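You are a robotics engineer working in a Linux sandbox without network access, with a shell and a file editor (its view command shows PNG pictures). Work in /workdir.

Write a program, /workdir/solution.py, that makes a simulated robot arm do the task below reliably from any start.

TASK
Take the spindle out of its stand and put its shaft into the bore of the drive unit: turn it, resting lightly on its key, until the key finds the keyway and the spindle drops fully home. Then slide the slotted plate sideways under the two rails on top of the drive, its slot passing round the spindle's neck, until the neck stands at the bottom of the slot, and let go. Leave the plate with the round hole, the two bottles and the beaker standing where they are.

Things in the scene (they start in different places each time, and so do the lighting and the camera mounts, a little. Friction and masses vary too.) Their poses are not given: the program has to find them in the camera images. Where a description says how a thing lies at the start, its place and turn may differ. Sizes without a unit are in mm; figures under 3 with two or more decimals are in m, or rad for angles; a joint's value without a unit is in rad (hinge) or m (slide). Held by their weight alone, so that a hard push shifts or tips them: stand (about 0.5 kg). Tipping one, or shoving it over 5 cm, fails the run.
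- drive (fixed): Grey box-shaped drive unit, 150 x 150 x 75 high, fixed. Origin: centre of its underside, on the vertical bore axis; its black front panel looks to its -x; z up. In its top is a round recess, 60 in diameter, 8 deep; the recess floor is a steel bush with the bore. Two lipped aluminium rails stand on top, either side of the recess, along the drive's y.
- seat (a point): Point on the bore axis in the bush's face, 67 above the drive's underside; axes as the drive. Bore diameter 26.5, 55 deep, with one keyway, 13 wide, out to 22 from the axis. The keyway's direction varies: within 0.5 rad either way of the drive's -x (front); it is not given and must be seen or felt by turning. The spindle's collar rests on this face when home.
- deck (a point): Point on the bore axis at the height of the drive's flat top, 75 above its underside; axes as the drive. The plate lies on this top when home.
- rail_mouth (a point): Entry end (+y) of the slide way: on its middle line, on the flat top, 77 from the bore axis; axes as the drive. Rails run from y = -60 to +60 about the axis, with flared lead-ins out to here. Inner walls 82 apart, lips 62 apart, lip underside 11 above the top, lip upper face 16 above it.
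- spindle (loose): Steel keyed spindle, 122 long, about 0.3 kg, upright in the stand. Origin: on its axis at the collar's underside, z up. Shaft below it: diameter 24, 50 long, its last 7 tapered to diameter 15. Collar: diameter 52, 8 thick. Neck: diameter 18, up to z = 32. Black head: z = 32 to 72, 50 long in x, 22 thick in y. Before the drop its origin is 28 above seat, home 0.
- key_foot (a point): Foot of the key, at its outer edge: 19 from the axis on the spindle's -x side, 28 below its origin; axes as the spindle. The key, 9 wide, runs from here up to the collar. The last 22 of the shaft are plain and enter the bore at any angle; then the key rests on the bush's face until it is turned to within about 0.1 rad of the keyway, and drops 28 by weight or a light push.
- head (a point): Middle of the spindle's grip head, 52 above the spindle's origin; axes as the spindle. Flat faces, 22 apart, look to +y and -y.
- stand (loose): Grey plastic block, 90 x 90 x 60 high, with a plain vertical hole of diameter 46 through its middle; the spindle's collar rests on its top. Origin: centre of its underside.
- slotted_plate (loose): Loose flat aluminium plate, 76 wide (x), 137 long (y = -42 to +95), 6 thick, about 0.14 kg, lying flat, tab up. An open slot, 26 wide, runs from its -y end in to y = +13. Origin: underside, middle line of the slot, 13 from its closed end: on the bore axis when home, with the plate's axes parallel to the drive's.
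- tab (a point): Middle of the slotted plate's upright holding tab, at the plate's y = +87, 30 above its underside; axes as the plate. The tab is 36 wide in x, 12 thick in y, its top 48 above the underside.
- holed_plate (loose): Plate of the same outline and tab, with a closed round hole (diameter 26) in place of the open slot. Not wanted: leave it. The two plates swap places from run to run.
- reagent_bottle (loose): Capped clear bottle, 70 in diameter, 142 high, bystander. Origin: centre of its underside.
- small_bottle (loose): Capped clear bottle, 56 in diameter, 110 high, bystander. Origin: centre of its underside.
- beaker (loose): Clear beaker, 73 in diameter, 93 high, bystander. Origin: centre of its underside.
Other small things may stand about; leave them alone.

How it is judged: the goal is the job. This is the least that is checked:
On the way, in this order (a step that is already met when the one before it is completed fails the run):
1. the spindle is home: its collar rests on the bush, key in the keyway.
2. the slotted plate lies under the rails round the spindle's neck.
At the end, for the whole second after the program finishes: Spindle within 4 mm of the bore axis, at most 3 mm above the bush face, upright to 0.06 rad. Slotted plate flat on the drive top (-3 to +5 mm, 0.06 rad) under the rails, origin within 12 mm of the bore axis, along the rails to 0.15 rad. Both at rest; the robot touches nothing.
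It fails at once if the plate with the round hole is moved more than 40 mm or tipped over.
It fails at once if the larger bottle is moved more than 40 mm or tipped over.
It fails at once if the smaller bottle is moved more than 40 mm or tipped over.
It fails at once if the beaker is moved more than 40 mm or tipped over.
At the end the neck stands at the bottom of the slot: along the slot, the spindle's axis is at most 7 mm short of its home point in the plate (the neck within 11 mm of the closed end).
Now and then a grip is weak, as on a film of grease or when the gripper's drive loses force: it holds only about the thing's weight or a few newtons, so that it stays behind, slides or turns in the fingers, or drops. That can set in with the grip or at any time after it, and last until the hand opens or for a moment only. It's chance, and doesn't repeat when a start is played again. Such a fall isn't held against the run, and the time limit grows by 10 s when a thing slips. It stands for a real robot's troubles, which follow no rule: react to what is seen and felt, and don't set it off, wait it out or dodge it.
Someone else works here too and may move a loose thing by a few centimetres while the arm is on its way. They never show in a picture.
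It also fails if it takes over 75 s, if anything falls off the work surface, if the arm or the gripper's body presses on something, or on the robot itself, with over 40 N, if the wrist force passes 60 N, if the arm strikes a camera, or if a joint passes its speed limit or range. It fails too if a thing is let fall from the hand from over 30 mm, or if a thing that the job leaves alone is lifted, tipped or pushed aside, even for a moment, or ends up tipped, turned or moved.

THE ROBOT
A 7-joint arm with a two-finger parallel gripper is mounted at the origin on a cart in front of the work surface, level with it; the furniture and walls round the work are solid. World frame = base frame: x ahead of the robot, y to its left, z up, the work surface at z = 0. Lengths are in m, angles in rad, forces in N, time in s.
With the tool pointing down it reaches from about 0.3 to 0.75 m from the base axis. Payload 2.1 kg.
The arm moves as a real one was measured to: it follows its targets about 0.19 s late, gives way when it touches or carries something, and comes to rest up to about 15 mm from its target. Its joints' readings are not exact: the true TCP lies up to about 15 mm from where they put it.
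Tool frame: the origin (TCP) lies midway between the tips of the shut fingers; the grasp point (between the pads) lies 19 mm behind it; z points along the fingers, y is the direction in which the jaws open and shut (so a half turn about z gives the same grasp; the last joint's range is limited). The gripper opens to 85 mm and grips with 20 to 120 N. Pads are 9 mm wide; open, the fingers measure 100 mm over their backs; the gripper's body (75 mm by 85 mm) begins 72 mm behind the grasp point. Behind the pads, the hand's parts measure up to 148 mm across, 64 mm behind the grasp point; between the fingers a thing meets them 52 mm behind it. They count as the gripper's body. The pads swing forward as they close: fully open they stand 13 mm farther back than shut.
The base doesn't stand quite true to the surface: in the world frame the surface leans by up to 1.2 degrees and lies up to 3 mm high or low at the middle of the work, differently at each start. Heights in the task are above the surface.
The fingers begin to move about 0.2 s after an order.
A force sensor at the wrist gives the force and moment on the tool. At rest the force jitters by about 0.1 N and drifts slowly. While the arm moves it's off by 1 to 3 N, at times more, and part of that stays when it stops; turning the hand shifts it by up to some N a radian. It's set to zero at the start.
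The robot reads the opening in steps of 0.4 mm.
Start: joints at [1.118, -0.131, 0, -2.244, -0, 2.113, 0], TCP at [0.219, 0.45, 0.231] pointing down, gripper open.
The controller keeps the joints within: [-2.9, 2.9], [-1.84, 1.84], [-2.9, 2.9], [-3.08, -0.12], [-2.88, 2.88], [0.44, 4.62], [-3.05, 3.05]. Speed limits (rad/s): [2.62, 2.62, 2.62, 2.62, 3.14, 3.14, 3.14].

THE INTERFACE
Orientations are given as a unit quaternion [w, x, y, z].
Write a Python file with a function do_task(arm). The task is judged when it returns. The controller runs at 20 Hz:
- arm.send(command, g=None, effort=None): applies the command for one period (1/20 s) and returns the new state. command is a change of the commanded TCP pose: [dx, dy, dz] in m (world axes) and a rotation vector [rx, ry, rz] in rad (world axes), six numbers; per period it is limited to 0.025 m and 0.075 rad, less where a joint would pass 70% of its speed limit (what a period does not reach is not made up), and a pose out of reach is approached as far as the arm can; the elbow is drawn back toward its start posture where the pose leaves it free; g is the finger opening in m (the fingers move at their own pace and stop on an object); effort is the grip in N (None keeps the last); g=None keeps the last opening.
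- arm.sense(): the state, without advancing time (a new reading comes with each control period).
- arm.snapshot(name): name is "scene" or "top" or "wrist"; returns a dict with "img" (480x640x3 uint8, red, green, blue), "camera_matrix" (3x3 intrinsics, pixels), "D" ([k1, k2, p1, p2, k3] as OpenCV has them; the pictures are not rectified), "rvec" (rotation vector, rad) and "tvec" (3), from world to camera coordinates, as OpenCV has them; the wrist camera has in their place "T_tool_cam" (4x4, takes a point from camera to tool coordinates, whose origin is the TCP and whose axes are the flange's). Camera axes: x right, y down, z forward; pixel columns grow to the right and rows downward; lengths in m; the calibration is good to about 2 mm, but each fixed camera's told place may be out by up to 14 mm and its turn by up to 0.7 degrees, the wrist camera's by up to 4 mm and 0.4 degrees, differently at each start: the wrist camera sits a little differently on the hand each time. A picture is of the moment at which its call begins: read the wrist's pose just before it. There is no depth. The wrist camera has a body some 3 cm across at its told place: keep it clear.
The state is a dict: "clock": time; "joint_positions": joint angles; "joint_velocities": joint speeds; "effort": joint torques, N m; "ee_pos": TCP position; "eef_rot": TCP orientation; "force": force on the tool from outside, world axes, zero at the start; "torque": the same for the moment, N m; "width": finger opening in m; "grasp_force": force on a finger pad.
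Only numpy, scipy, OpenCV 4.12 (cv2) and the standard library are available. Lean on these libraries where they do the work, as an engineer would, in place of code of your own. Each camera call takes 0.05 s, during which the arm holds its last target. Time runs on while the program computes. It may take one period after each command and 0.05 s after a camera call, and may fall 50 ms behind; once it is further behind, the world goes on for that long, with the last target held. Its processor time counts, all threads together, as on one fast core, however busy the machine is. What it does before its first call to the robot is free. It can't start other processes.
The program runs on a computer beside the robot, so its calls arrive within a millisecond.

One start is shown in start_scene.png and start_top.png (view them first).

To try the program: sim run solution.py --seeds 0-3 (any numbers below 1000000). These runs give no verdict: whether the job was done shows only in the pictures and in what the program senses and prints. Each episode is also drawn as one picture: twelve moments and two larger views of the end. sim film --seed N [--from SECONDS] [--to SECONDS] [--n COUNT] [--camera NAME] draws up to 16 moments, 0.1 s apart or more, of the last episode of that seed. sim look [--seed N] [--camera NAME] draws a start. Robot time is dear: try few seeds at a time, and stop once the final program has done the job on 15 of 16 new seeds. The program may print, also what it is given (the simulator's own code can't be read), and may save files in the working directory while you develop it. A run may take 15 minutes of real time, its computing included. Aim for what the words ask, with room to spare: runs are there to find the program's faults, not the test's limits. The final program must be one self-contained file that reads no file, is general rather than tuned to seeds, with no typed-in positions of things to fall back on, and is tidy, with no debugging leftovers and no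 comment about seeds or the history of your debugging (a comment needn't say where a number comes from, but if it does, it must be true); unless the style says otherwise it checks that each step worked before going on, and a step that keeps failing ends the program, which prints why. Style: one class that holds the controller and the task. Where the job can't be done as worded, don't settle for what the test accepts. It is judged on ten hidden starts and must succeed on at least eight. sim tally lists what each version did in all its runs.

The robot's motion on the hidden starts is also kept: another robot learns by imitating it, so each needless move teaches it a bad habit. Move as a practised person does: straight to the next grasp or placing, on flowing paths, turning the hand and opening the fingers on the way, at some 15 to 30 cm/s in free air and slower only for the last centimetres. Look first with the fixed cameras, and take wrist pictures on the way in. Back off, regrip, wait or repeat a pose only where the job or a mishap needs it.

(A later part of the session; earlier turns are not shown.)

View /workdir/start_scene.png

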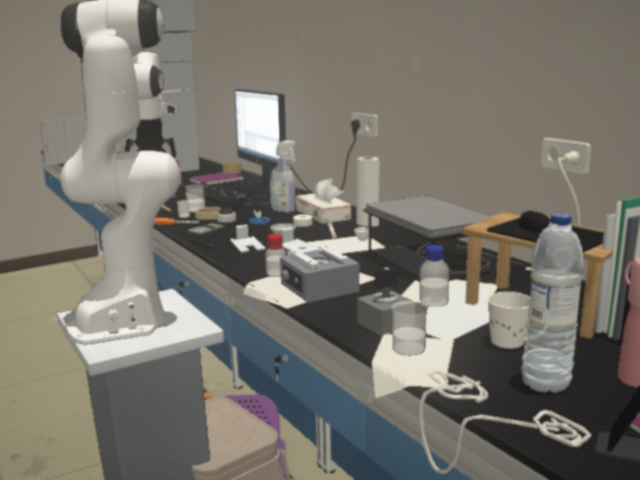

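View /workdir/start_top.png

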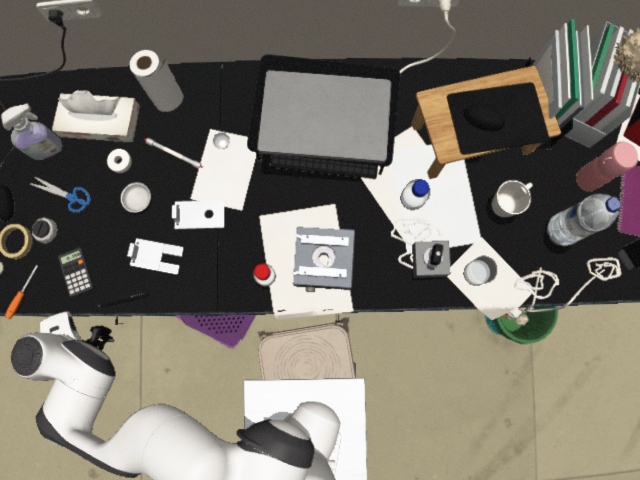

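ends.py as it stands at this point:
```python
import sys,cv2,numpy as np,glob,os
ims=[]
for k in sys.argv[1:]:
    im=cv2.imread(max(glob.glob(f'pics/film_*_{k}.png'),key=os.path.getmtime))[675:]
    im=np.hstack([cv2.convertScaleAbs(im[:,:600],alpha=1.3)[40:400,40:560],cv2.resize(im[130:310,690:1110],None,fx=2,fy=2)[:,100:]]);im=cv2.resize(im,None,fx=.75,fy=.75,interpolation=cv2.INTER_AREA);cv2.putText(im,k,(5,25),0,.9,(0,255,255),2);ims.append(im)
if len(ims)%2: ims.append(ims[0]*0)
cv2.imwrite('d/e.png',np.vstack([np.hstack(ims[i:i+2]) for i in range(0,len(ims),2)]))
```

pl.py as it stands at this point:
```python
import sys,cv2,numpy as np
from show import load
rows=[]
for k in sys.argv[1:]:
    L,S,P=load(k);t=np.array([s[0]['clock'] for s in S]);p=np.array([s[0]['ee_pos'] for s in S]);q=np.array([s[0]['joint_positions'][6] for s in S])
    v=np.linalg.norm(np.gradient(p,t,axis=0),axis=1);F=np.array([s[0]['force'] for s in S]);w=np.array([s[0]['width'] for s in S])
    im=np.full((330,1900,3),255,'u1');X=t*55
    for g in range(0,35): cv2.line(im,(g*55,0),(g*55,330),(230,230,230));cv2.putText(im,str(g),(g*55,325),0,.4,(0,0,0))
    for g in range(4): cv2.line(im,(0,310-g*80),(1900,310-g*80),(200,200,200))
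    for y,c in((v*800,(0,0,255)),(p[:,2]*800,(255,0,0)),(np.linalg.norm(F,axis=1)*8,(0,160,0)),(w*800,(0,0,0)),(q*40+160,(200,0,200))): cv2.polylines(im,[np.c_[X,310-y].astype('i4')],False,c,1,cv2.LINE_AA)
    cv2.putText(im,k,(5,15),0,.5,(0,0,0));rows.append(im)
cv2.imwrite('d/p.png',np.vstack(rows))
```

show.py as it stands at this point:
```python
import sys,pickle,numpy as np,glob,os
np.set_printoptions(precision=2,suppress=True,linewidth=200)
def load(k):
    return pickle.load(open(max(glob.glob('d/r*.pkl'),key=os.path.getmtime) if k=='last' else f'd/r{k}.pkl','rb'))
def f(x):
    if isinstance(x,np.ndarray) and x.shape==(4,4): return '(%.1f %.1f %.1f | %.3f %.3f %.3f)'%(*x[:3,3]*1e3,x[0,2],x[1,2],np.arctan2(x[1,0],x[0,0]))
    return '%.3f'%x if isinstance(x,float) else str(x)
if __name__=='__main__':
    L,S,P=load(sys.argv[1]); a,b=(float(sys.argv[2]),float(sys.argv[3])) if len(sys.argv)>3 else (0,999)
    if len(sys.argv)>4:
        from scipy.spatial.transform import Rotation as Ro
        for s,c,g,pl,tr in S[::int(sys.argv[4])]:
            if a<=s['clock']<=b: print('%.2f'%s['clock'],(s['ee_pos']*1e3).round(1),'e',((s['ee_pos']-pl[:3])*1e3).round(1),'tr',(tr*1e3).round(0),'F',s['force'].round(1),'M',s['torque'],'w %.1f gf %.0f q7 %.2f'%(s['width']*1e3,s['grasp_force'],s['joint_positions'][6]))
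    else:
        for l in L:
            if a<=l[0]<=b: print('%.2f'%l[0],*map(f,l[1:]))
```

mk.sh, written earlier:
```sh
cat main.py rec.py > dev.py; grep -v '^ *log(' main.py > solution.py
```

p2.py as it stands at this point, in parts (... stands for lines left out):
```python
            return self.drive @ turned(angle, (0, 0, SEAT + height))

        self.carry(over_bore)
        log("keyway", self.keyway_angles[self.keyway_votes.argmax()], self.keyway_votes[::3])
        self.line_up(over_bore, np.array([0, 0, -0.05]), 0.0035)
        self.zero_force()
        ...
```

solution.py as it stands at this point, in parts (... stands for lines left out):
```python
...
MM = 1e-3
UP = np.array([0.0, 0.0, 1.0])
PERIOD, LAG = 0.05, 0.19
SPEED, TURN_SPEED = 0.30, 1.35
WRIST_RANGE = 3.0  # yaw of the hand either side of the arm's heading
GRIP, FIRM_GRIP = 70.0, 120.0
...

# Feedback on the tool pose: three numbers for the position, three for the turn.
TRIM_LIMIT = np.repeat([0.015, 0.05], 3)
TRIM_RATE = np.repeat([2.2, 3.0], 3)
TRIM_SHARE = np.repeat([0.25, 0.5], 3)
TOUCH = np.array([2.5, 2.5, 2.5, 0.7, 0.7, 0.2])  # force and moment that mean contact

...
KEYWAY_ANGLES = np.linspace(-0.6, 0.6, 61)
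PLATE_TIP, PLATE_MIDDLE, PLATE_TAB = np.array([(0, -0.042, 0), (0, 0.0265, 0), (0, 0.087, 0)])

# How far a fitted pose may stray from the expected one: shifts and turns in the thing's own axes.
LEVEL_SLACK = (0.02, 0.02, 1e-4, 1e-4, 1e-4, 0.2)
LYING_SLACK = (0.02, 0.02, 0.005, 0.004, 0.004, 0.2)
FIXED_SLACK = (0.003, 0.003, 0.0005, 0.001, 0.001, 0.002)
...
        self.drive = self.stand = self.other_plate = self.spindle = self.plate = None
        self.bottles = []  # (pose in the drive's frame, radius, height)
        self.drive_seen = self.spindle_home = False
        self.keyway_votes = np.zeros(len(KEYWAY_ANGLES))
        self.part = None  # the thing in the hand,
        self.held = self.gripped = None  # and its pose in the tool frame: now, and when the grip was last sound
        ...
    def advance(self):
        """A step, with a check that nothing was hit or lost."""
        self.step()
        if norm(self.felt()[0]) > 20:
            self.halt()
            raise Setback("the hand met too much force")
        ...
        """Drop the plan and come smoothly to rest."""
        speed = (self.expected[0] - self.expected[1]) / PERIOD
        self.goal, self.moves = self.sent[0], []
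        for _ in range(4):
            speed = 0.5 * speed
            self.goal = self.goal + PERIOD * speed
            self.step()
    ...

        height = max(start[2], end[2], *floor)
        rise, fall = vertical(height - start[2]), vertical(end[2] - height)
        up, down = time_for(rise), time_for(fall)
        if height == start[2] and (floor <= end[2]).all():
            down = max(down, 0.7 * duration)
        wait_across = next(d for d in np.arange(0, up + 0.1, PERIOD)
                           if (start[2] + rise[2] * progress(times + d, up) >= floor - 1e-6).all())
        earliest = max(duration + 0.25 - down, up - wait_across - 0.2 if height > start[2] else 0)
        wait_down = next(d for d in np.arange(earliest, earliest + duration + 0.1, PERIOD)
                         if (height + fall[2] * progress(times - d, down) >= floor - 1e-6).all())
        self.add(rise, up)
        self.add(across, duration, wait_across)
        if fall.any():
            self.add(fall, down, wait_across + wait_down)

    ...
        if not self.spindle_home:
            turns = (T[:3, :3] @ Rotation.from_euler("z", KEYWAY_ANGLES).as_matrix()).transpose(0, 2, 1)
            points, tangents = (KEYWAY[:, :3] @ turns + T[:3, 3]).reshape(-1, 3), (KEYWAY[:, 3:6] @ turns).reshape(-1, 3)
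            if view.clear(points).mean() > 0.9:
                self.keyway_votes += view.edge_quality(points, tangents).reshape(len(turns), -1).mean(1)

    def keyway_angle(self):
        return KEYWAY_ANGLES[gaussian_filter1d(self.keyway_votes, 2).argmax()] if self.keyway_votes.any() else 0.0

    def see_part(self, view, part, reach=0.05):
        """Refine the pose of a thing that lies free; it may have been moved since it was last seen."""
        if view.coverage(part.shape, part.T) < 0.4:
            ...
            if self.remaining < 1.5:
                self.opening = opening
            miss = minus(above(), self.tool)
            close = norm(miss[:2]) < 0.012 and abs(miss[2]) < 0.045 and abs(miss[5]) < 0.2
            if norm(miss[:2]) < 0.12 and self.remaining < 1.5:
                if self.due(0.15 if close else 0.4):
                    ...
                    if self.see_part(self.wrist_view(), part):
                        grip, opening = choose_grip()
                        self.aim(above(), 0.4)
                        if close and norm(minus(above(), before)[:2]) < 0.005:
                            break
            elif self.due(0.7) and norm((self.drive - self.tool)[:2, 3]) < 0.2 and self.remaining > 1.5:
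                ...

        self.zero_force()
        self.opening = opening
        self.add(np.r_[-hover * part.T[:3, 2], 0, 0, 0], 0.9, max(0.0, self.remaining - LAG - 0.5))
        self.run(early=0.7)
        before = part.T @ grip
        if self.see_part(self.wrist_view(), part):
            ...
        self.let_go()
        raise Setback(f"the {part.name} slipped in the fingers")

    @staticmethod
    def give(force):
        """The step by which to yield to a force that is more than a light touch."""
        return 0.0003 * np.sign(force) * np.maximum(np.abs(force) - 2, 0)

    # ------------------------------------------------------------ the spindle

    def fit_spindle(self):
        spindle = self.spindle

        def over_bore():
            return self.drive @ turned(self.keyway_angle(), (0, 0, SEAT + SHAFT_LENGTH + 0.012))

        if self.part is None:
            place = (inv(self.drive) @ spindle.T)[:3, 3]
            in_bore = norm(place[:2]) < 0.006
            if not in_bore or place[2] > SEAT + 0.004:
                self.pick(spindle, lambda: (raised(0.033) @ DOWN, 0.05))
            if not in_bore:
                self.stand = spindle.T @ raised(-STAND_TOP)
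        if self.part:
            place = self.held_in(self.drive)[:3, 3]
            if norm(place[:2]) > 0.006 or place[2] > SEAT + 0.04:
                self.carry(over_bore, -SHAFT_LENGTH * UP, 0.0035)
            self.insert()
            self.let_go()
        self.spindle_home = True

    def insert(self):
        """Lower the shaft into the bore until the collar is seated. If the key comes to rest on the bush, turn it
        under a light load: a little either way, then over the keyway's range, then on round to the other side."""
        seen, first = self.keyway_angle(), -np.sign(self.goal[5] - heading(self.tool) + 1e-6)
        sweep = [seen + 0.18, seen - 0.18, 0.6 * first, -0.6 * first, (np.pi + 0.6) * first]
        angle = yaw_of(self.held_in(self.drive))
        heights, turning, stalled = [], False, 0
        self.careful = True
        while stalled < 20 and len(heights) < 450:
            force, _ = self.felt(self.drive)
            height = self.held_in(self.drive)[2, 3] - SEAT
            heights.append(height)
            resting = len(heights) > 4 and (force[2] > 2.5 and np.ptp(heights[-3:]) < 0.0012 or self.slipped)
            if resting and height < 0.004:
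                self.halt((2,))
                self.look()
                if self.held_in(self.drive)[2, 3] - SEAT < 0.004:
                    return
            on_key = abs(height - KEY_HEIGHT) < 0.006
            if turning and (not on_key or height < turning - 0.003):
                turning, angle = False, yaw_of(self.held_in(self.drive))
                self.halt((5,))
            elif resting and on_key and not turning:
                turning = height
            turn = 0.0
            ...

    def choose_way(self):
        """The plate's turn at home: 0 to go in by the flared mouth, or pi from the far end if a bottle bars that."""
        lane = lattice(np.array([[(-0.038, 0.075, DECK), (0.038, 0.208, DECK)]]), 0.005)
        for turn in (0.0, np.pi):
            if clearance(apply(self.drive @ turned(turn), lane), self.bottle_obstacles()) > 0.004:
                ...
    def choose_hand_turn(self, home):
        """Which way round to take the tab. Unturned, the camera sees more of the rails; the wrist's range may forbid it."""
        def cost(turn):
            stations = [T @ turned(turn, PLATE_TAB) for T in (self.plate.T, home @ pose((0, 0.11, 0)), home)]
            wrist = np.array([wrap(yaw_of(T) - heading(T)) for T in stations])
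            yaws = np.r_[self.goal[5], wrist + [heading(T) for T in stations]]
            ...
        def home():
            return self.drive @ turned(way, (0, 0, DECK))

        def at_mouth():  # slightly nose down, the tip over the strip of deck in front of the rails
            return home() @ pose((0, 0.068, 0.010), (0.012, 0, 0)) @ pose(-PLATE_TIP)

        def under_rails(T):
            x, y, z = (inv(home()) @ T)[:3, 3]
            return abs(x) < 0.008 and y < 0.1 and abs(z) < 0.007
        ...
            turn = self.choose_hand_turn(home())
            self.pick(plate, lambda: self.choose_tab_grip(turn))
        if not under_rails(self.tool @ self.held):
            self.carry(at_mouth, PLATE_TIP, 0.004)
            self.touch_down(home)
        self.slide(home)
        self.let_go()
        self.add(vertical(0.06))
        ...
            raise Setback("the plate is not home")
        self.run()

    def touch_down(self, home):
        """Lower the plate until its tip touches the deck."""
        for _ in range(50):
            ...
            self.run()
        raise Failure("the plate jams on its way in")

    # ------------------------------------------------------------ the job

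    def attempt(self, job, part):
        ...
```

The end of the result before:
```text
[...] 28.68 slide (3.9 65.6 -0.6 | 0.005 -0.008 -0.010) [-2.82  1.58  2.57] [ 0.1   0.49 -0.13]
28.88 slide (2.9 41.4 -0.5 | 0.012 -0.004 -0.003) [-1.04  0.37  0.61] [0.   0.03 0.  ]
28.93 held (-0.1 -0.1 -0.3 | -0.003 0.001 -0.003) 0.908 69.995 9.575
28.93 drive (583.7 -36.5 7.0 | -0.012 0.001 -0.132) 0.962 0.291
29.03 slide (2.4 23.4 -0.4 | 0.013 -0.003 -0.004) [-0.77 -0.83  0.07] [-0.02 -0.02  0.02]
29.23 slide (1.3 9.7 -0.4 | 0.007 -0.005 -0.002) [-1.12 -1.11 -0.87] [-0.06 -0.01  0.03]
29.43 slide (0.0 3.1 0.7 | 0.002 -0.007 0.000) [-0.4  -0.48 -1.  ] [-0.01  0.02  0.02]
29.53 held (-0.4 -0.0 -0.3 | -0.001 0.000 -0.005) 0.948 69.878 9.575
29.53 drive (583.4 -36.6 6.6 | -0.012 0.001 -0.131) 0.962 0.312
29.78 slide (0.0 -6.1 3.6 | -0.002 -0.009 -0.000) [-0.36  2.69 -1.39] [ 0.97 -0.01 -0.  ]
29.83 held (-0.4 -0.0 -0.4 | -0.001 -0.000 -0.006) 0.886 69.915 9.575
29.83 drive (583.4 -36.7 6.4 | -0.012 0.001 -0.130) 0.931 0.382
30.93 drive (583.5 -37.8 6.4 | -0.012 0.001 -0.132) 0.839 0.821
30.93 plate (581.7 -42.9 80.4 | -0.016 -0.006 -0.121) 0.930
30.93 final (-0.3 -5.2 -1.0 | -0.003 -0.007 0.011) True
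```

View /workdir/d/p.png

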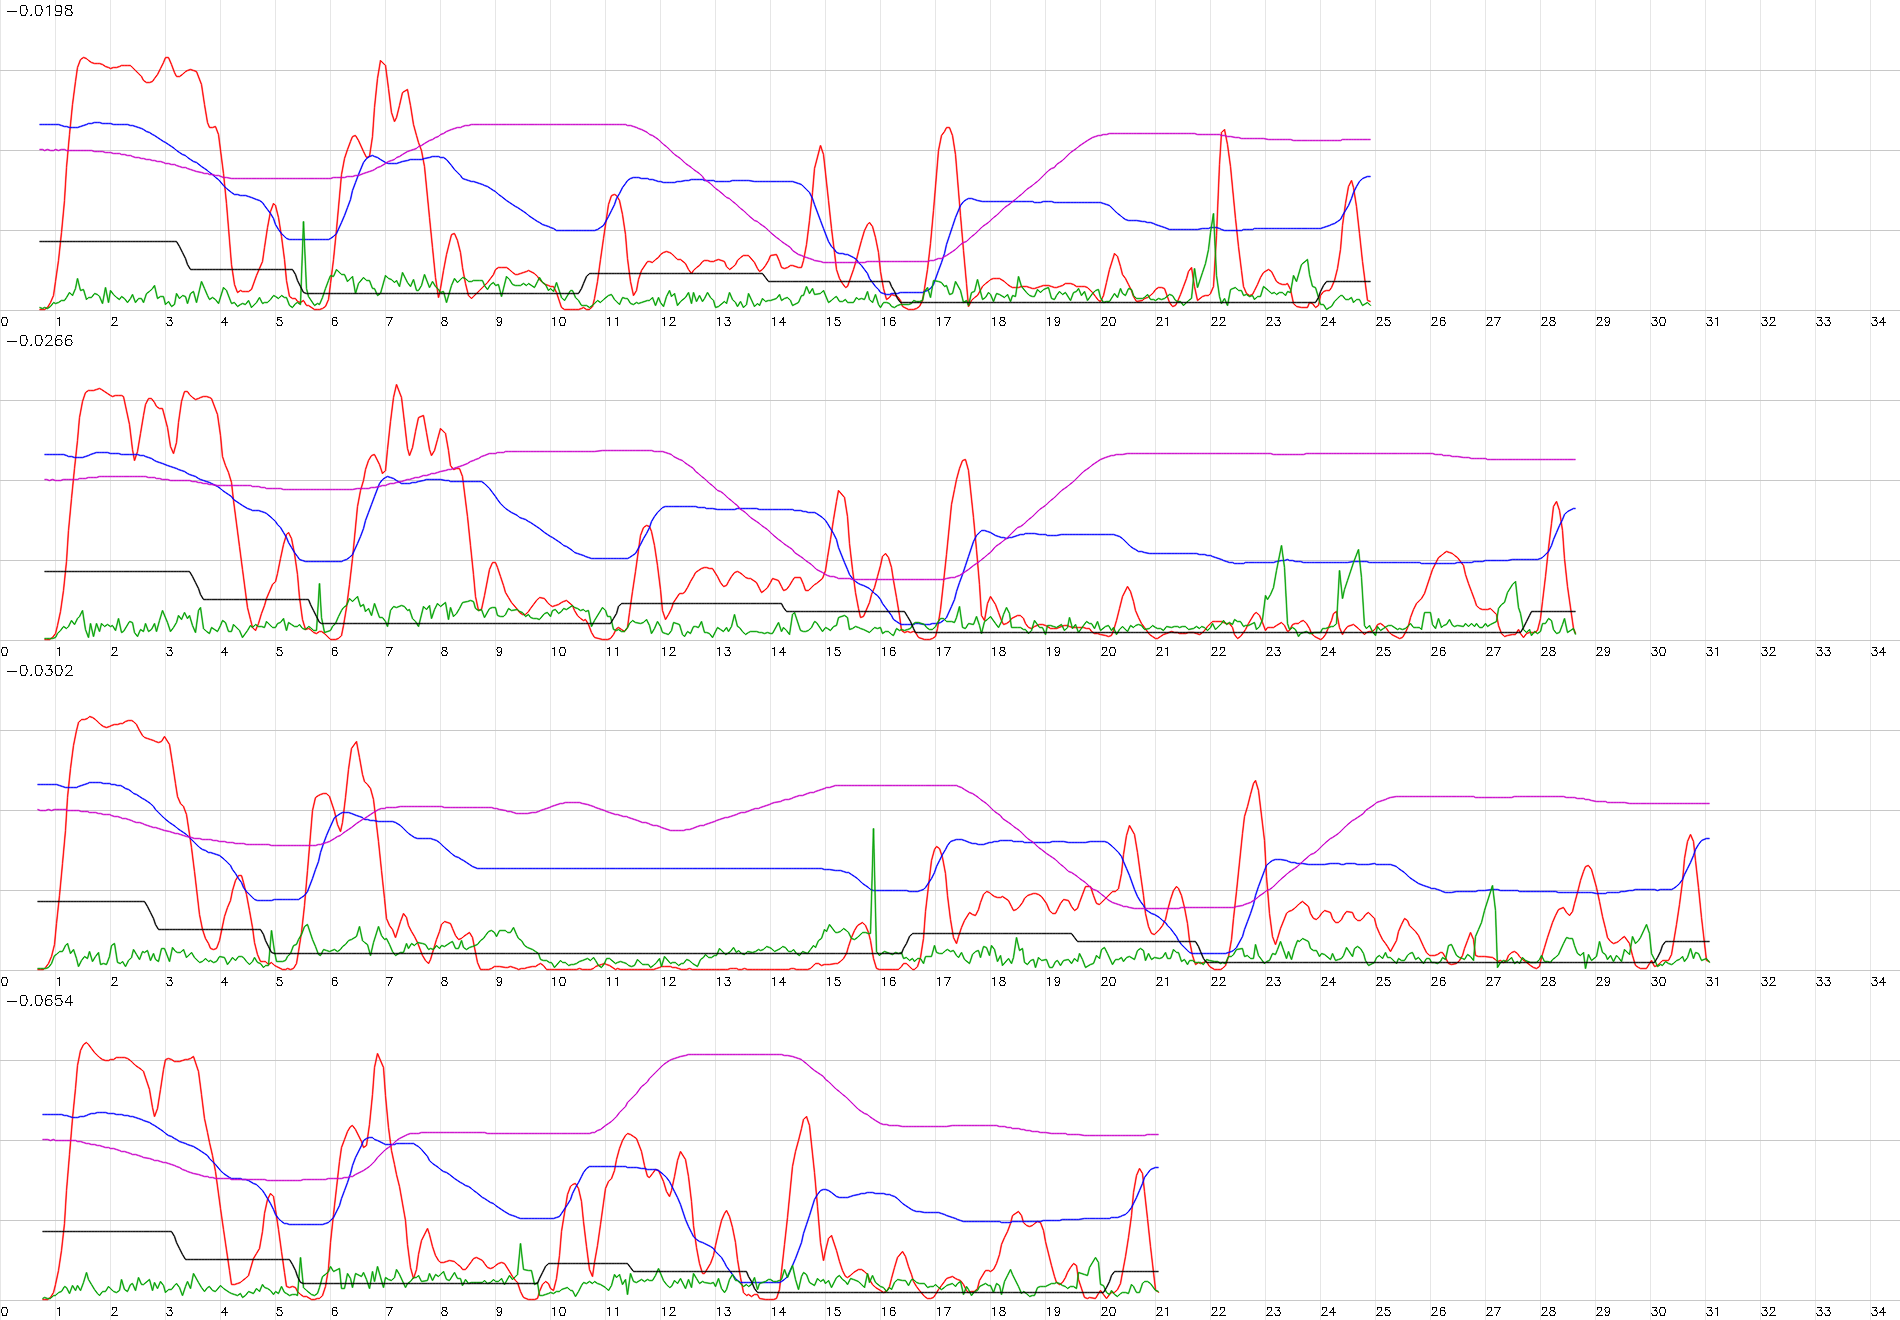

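```bash
cd /workdir; cat > ed.py <<'E'
s=open('main.py').read()
def rep(a,b,new):
    global s
    i=s.index(a);j=s.index(b,i);s=s[:i]+new+s[j:]
def sub(a,b):
    global s
    assert s.count(a)==1,(s.count(a),a);s=s.replace(a,b)
def save(): open('main.py','w').write(s)
E
python3 - <<'E'
exec(open('ed.py').read())
sub("np.repeat([2.2, 3.0], 3)","np.repeat([3.8, 3.0], 3)")
sub("np.repeat([0.25, 0.5], 3)","np.repeat([0.4, 0.5], 3)")
sub("0.30, 1.35","0.30, 1.4")
sub("        if norm(self.felt()[0]) > 20:","        if min(norm((wrench - self.tare)[:3]) for wrench in self.wrenches[-2:]) > 18:")
sub("self.keyway_votes = np.zeros(len(KEYWAY_ANGLES))","self.keyway_votes = np.zeros((2, len(KEYWAY_ANGLES)))  # for each angle: matching samples, samples seen")
rep("            if view.clear(points).mean() > 0.9:","    def see_part",'''            clear = view.clear(points)
            if clear.mean() > 0.3:
                votes = np.array([view.edge_quality(points, tangents) * clear, clear])
                self.keyway_votes += votes.reshape(2, len(turns), -1).sum(2)

    def keyway_angle(self):
        matching, seen = gaussian_filter1d(self.keyway_votes, 2)
        return KEYWAY_ANGLES[np.argmax(matching / (seen + 10))] if seen.any() else 0.0

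''')
sub("self.keyway_votes[::3]","(self.keyway_votes[0]/(self.keyway_votes[1]+10))[::3], self.keyway_votes[1, ::10]")
rep("        if height == start[2] and (floor","        self.add(rise",'''        wait_across = next(d for d in np.arange(0, up + 0.1, PERIOD)
                           if (start[2] + rise[2] * progress(times + d, up) >= floor - 1e-6).all())
        earliest = max(0.3 * duration, duration - 2.0, up - wait_across - 0.2 if rise.any() else 0)
        for wait_down in np.arange(earliest, earliest + duration + 0.1, PERIOD):
            down = max(time_for(fall), duration + 0.25 - wait_down)
            if (height + fall[2] * progress(times - wait_down, down) >= floor - 1e-6).all():
                break
''')
sub("up, down = time_for(rise), time_for(fall)","up = time_for(rise)")
sub("close = norm(miss[:2]) < 0.012 and abs(miss[2]) < 0.045 and abs(miss[5]) < 0.2","close = norm(miss[:2]) < 0.025 and abs(miss[5]) < 0.3 and self.remaining < 0.9")
sub("if close and norm(minus(above(), before)[:2]) < 0.005:","if close and norm(minus(above(), before)[:2]) < 0.007:")
sub("0.9, max(0.0, self.remaining - LAG - 0.5))\n        self.run(early=0.7)","0.95, max(0.0, self.remaining - LAG - 0.55))\n        self.run(early=0.75)")
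sub("for _ in range(4):\n            speed","for _ in range(4):\n            speed")
sub("np.array([[(-0.038, 0.075, DECK), (0.038, 0.208, DECK)]])","np.array([[(-0.038, 0.075, DECK), (0.038, RUN_IN + 0.095, DECK)]])")
sub("\n# How far a fitted","RUN_IN = 0.14  # where the plate's straight run begins, short of home\n\n# How far a fitted")
sub("home @ pose((0, 0.11, 0))","home @ pose((0, RUN_IN, 0))")
rep("        def at_mouth","        def under_rails","")
sub('''            self.carry(at_mouth, PLATE_TIP, 0.004)
            self.touch_down(home)
''','''            self.carry(lambda: home() @ self.glide(RUN_IN), PLATE_TIP, 0.012)
''')
rep("    def touch_down","    # ------------------------------------------------------------ the job",'''    @staticmethod
    def glide(y):
        """The plate's pose at distance y from home: slightly nose down, its tip sinks over the deck's edge to just
        above the deck before it reaches the lips, and then it levels out."""
        tip_height = np.interp(y, (0.105, 0.125, RUN_IN), (0.001, 0.007, 0.009))
        pitch = np.interp(y, (0.0, 0.09), (0.002, 0.01))
        return pose(PLATE_TIP + (0, y, tip_height), (pitch, 0, 0)) @ pose(-PLATE_TIP)

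    def slide(self, home):
        """Push the plate along the rails until the bottom of its slot meets the neck."""
        self.careful = True
        aside = np.zeros(3)  # what has been yielded to contacts
        lead = min(RUN_IN, self.held_in(home())[1, 3])

        def target():
            return home() @ pose(aside) @ self.glide(lead) @ inv(self.held)

        for _ in range(TRIES):
            track = []
            while len(track) < 140:
                force, moment = self.felt(home())
                y = self.held_in(home())[1, 3]
                track.append(y)
                if len(track) > 8 and np.ptp(track[-3:]) < 0.0008 and force[1] > (2.5 if y < 0 else 6):
                    break
                askew = abs(apply(self.held_in(home()), PLATE_TIP)[0] - aside[0])
                speed = np.interp(y, (0.012, 0.04, 0.09, 0.1), (0.04, 0.11, 0.11, 0.05))
                if 0.102 < y < 0.125:
                    speed = np.interp(askew, (0.0015, 0.003), (speed, 0.015))
                lead -= PERIOD * speed
                aside += self.give(force) * (1, 0, 1)
                self.goal = self.goal + 0.6 * (reachable(target(), self.goal[5]) - self.goal)
                self.advance()
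                log("slide", self.held_in(home()) @ pose(PLATE_TIP), force, moment, aside * 1e3)
                if self.due(0.4 if y > 0.11 else 0.7):
                    self.look()
            self.halt((0, 1))
            self.look()
            y = self.held_in(home())[1, 3]
            if y < 0.001:
                return
            # Caught. Back off and step away from the deck's edge, or from the lips and the corner that the moment names.
            corner = (moment[2] - (PLATE_TAB - PLATE_TIP)[1] * force[0]) / max(force[1], 1.0)
            aside += (0, 0, 0.003) if y > 0.112 else (-0.002 * np.clip(corner / 0.03, -1, 1), 0, -0.001)
            lead = y + 0.015
            log("jam", corner)
            self.aim(target(), 0.4)
            self.run(early=0.1)
        raise Failure("the plate jams on its way in")

''')
save()
E
sh mk.sh; sim run dev.py --seeds 4,5,7,8 | grep -v drawn | tee d/last.txt; python3 ends.py 4 5 7 8; K=$(grep -o 'rec [-0-9.]*' d/last.txt | cut -d' ' -f2); python3 pl.py $K; for k in $K; do python3 show.py $k | grep -E "keyway|jam|final|griperr"; done; python3 show.py -0.0266 | grep slide | awk 'NR%2==0'
```

View /workdir/d/p.png

```text
seed 4: ran (30.77 s, 0.62 s of it while the program computed)
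  peaks (forces smoothed over 0.04 s; joint_speed as a share of its limit): {'wrist_N': 10.36, 'joint_speed': 0.45}
  printed:
    Done: the spindle is home and the plate is round its neck.
    rec -0.0266 t=29.5
seed 5: ran (24.47 s, 0.72 s of it while the program computed)
  peaks (forces smoothed over 0.04 s; joint_speed as a share of its limit): {'wrist_N': 5.97, 'joint_speed': 0.44}
  printed:
    Done: the spindle is home and the plate is round its neck.
    rec -0.0302 t=23.2
seed 7: ran (21.41 s, 0.66 s of it while the program computed)
  peaks (forces smoothed over 0.04 s; joint_speed as a share of its limit): {'wrist_N': 6.54, 'joint_speed': 0.33}
  printed:
    Done: the spindle is home and the plate is round its neck.
    rec -0.0572 t=20.1
seed 8: ran (21.51 s, 0.66 s of it while the program computed)
  peaks (forces smoothed over 0.04 s; joint_speed as a share of its limit): {'wrist_N': 5.15, 'joint_speed': 0.34}; upsets: ['slotted_plate was moved 16 mm at 12.4 s']
  printed:
    Done: the spindle is home and the plate is round its neck.
    rec -0.0394 t=20.2
4 run
5.92 griperr (2.2 -1.1 1.4 | 0.001 -0.010 -0.002)
8.97 keyway -0.320 [0.12 0.11 0.15 0.24 0.58 0.62 0.45 0.28 0.19 0.12 0.13 0.14 0.14 0.15 0.09 0.07 0.11 0.1  0.12 0.13 0.09] [92. 88. 86. 86. 86. 87. 86.]
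16.12 griperr (-2.8 1.1 1.3 | -0.005 -0.005 -0.005)
21.02 jam -0.043
23.02 jam 0.017
25.07 jam 0.019
29.32 final (-0.6 -5.2 -1.1 | -0.003 -0.005 0.001) True
5.28 griperr (-0.6 1.2 2.0 | -0.002 0.001 0.000)
8.43 keyway -0.460 [0.17 0.26 0.5  0.43 0.25 0.25 0.26 0.16 0.19 0.25 0.18 0.17 0.1  0.14 0.18 0.17 0.13 0.1  0.13 0.11 0.07] [26. 32. 34. 32. 29. 25. 17.]
15.62 griperr (-1.5 1.3 -0.3 | -0.003 0.001 -0.008)
23.02 final (0.7 -3.7 -1.0 | -0.000 -0.005 0.025) True
5.61 griperr (1.6 -0.7 2.4 | 0.003 -0.009 0.003)
8.26 keyway 0.340 [0.09 0.11 0.12 0.12 0.11 0.11 0.08 0.07 0.07 0.11 0.12 0.13 0.19 0.23 0.29 0.58 0.57 0.34 0.15 0.14 0.12] [58. 66. 72. 75. 76. 74. 69.]
14.41 griperr (1.4 1.0 1.7 | -0.001 0.004 -0.008)
19.96 final (-0.8 -4.7 -1.1 | -0.003 -0.006 0.007) True
5.81 griperr (0.2 1.1 2.8 | -0.001 -0.002 -0.012)
8.81 keyway -0.120 [0.15 0.1  0.11 0.1  0.12 0.15 0.26 0.46 0.53 0.4  0.27 0.22 0.2  0.14 0.13 0.11 0.12 0.1  0.08 0.09 0.09] [104. 104. 104. 104. 104. 104. 104.]
14.36 griperr (2.4 1.4 -0.9 | -0.001 0.007 -0.004)
20.06 final (0.4 -4.5 -0.4 | 0.001 -0.005 0.006) True
19.68 slide (-4.0 94.2 18.5 | -0.000 -0.009 -0.013) [1.13 0.19 0.63] [-0.04  0.01 -0.  ] [0. 0. 0.]
19.77 slide (-3.7 93.9 13.1 | -0.001 -0.007 -0.013) [-0.15 -0.35 -0.55] [ 0.02  0.01 -0.01] [0. 0. 0.]
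19.93 slide (-3.0 90.4 6.5 | 0.001 -0.007 -0.018) [0.16 0.6  0.17] [ 0.02  0.02 -0.01] [0. 0. 0.]
20.02 slide (-2.5 87.3 4.3 | 0.002 -0.007 -0.023) [ 0.66 -0.19 -0.19] [-0.01  0.02 -0.  ] [0. 0. 0.]
20.12 slide (-0.7 84.1 2.3 | 0.002 -0.009 -0.022) [0.55 0.15 0.16] [-0.    0.01  0.  ] [0. 0. 0.]
20.23 slide (1.1 79.8 0.2 | 0.003 -0.010 -0.017) [1.19 0.57 0.61] [ 0.02 -0.01 -0.  ] [0. 0. 0.]
20.38 slide (2.6 74.9 -1.2 | 0.001 -0.018 -0.010) [ 0.67  5.99 -1.2 ] [2.25 0.18 0.01] [0. 0. 0.]
20.48 slide (1.8 74.8 -0.4 | -0.003 -0.024 -0.007) [ 1.79  3.49 -0.9 ] [ 1.13 -0.15 -0.  ] [0. 0. 0.]
20.57 slide (-0.4 73.8 0.7 | -0.001 -0.027 -0.005) [ 0.71  4.6  -0.63] [1.47 0.06 0.07] [0. 0. 0.]
20.73 slide (-4.3 63.2 -0.6 | 0.008 -0.021 -0.015) [-0.17  0.8   0.23] [ 0.01  0.19 -0.  ] [0. 0. 0.]
20.82 slide (-2.2 58.3 -0.4 | 0.004 -0.025 -0.016) [2.36 8.66 1.01] [ 2.79 -0.49 -0.17] [0.11 0.   0.  ]
20.93 slide (-1.2 57.8 0.7 | 0.002 -0.029 -0.014) [ 1.14  4.47 -0.31] [ 1.4  -0.14 -0.2 ] [0.11 0.   0.  ]
21.02 slide (-1.4 57.9 0.6 | 0.000 -0.033 -0.010) [ 1.3   5.72 -0.43] [ 1.73 -0.27 -0.17] [0.11 0.   0.  ]
21.68 slide (-1.0 70.0 0.9 | -0.003 -0.019 0.007) [ 0.65 -0.01 -0.03] [-0.02  0.02 -0.02] [ 2.11  0.   -1.  ]
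21.82 slide (7.0 70.7 1.6 | 0.002 -0.015 0.036) [ 0.46  0.5  -0.21] [-0.01  0.   -0.01] [ 2.11  0.   -1.  ]
21.93 slide (7.3 70.5 1.2 | 0.001 -0.014 0.023) [ 0.41  0.12 -0.62] [ 0.   -0.04  0.01] [ 2.11  0.   -1.  ]
22.02 slide (6.1 69.9 0.6 | 0.002 -0.012 0.013) [ 0.37 -0.15  0.25] [-0.06  0.01 -0.  ] [ 2.11  0.   -1.  ]
22.18 slide (5.0 69.9 0.6 | 0.000 -0.011 0.005) [ 0.68  0.29 -0.18] [ 0.   -0.02  0.01] [ 2.11  0.   -1.  ]
22.27 slide (5.0 69.5 0.6 | 0.000 -0.011 0.003) [ 0.77  0.73 -0.26] [ 0.    0.01 -0.02] [ 2.11  0.   -1.  ]
22.38 slide (4.9 67.8 0.1 | 0.001 -0.009 0.001) [ 0.63  0.66 -0.24] [ 0.04  0.01 -0.02] [ 2.11  0.   -1.  ]
22.48 slide (4.7 64.8 -1.0 | 0.003 -0.006 -0.002) [0.73 0.85 0.11] [-0.03 -0.01 -0.02] [ 2.11  0.   -1.  ]
22.57 slide (4.9 62.1 -1.3 | 0.004 -0.004 -0.003) [0.69 0.95 1.54] [-0.19 -0.01  0.01] [ 2.11  0.   -1.  ]
22.68 slide (3.7 60.0 -0.8 | 0.006 -0.004 -0.005) [0.53 0.85 1.24] [-0.04 -0.01 -0.01] [ 2.11  0.   -1.  ]
22.77 slide (1.5 59.1 -0.0 | 0.008 -0.005 -0.005) [0.68 1.64 0.43] [ 0.35 -0.07  0.04] [ 2.11  0.   -1.  ]
22.93 slide (1.2 58.2 0.4 | 0.004 -0.008 0.012) [ 0.98  3.42 -0.79] [ 1.21 -0.02  0.13] [ 2.11  0.   -1.  ]
23.02 slide (0.6 57.7 0.6 | 0.001 -0.011 0.011) [ 0.44  5.56 -0.7 ] [1.76 0.14 0.14] [ 2.11  0.   -1.  ]
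23.68 slide (-2.4 68.6 1.6 | -0.003 -0.016 0.004) [ 0.37  0.13 -0.16] [ 0.01  0.01 -0.  ] [ 0.97  0.   -2.  ]
23.82 slide (-5.1 70.6 0.9 | -0.008 -0.012 -0.035) [0.86 0.07 0.04] [-0.01  0.02 -0.  ] [ 0.97  0.   -2.  ]
23.93 slide (-3.8 71.4 0.5 | -0.007 -0.010 -0.034) [0.73 0.18 0.05] [-0.01 -0.02 -0.  ] [ 0.97  0.   -2.  ]
24.02 slide (-3.0 71.5 0.4 | -0.006 -0.007 -0.031) [ 0.58  0.02 -0.5 ] [ 0. -0.  0.] [ 0.97  0.   -2.  ]
24.12 slide (-2.1 71.0 0.2 | -0.005 -0.006 -0.025) [0.67 0.46 0.  ] [ 0.   -0.01  0.  ] [ 0.97  0.   -2.  ]
24.27 slide (0.4 68.8 -0.0 | -0.005 -0.007 -0.015) [ 0.35  0.57 -0.17] [0.02 0.02 0.01] [ 0.97  0.   -2.  ]
24.38 slide (2.4 67.0 -0.1 | -0.004 -0.007 -0.009) [ 0.8   0.58 -0.5 ] [ 0.02 -0.   -0.  ] [ 0.97  0.   -2.  ]
24.48 slide (4.5 64.5 -0.4 | -0.003 -0.006 -0.005) [ 0.88  0.5  -0.69] [0.01 0.01 0.  ] [ 0.97  0.   -2.  ]
24.57 slide (5.6 60.9 -1.4 | -0.000 -0.005 -0.003) [0.31 0.37 0.24] [-0.03 -0.01 -0.01] [ 0.97  0.   -2.  ]
24.68 slide (5.1 60.3 -1.3 | 0.001 -0.005 -0.001) [0.08 2.1  1.4 ] [ 0.14  0.09 -0.03] [ 0.97  0.   -2.  ]
24.77 slide (3.3 59.4 -0.9 | 0.003 -0.005 0.001) [0.36 3.44 0.94] [0.64 0.07 0.02] [ 0.97  0.   -2.  ]
24.93 slide (1.8 57.8 0.2 | 0.006 -0.005 0.021) [0.65 4.19 0.58] [1.14 0.09 0.07] [ 0.97  0.   -2.  ]
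25.02 slide (0.1 56.8 0.8 | 0.006 -0.006 0.023) [-0.04  5.61 -0.43] [1.91 0.17 0.16] [ 0.97  0.   -2.  ]
25.68 slide (-2.9 66.4 -0.1 | -0.001 -0.017 0.007) [ 1.08 -0.16 -0.64] [-0.03 -0.18  0.04] [-0.3  0.  -3. ]
25.77 slide (-3.5 69.7 -0.4 | 0.001 -0.015 0.004) [0.37 0.23 0.02] [-0.07 -0.11  0.04] [-0.3  0.  -3. ]
25.93 slide (-6.1 70.5 -0.2 | -0.002 -0.009 -0.032) [0.59 0.02 0.68] [-0.12 -0.03  0.02] [-0.3  0.  -3. ]
26.02 slide (-5.3 70.6 -0.4 | -0.002 -0.007 -0.031) [0.35 0.04 1.08] [-0.15  0.02 -0.02] [-0.3  0.  -3. ]
26.12 slide (-4.9 70.4 -0.4 | -0.002 -0.006 -0.028) [0.1  0.35 0.55] [-0.12  0.06 -0.02] [-0.3  0.  -3. ]
26.27 slide (-5.0 68.8 -1.0 | 0.001 -0.007 -0.036) [0.3  0.47 1.17] [-0.11  0.06 -0.04] [-0.3  0.  -3. ]
26.38 slide (-2.3 67.0 -1.1 | 0.000 -0.007 -0.027) [-0.61  0.06  0.61] [-0.12  0.09 -0.03] [-0.3  0.  -3. ]
26.48 slide (0.7 65.1 -1.2 | 0.001 -0.007 -0.015) [0.03 0.43 1.21] [-0.15  0.08 -0.01] [-0.3  0.  -3. ]
26.57 slide (2.5 62.9 -1.7 | 0.002 -0.006 -0.008) [0.29 0.17 1.58] [-0.17  0.05 -0.02] [-0.3  0.  -3. ]
26.68 slide (3.2 60.1 -2.1 | 0.003 -0.005 -0.005) [0.81 1.14 3.74] [-0.22  0.01 -0.02] [-0.3   0.   -2.23]
26.77 slide (2.6 56.8 -1.9 | 0.005 -0.004 -0.002) [0.88 0.88 3.42] [-0.19 -0.05 -0.01] [-0.3   0.   -1.38]
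26.88 slide (1.0 52.8 -1.5 | 0.008 -0.002 -0.001) [1.32 0.87 1.77] [-0.12 -0.09  0.01] [-0.3   0.   -1.32]
27.02 slide (-2.1 45.2 -0.5 | 0.013 0.002 0.004) [0.55 1.19 1.63] [-0.08 -0.06  0.02] [-0.3   0.   -1.25]
27.12 slide (-3.0 39.9 -0.5 | 0.013 0.001 0.003) [0.09 1.14 1.21] [-0.06 -0.01 -0.01] [-0.3   0.   -1.25]
27.23 slide (-2.1 33.3 -0.6 | 0.009 -0.002 0.002) [-0.4   2.04  1.14] [-0.02  0.02 -0.01] [-0.3   0.   -1.25]
27.32 slide (-0.8 23.8 -0.7 | 0.007 -0.003 0.001) [-0.45  0.7   1.6 ] [-0.07  0.02 -0.01] [-0.3   0.   -1.25]
27.43 slide (0.3 12.7 -0.7 | 0.006 -0.003 -0.001) [0.72 1.24 0.09] [-0.07  0.01 -0.01] [-0.3   0.   -1.25]
27.52 slide (0.9 1.6 -0.8 | 0.005 -0.003 -0.001) [0.98 0.16 0.23] [-0.08  0.01 -0.01] [-0.3   0.   -1.25]
27.68 slide (1.2 -13.6 -1.0 | 0.007 -0.003 -0.001) [-0.52  0.4   1.04] [-0.1  0.   0. ] [-0.3   0.   -1.25]
27.77 slide (0.6 -22.0 -0.9 | 0.006 -0.004 -0.001) [ 0.53 -0.62  0.48] [-0.07 -0.01  0.  ] [-0.3   0.   -1.25]
27.88 slide (0.0 -29.6 -0.9 | 0.005 -0.004 -0.001) [ 0.3  -0.25  1.48] [-0.04  0.01 -0.01] [-0.3   0.   -1.25]
27.98 slide (-0.3 -37.4 -0.8 | 0.004 -0.003 -0.000) [0.72 0.78 1.09] [-0.05  0.01  0.02] [-0.3   0.   -1.25]
28.07 slide (-0.6 -44.6 -0.8 | 0.003 -0.003 -0.001) [ 0.    0.3  -0.63] [-0.05 -0.   -0.01] [-0.3   0.   -1.25]
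28.18 slide (0.2 -48.1 -0.3 | -0.001 -0.005 0.000) [0.7  2.78 0.42] [ 0.71  0.07 -0.03] [-0.3   0.   -1.25]
```

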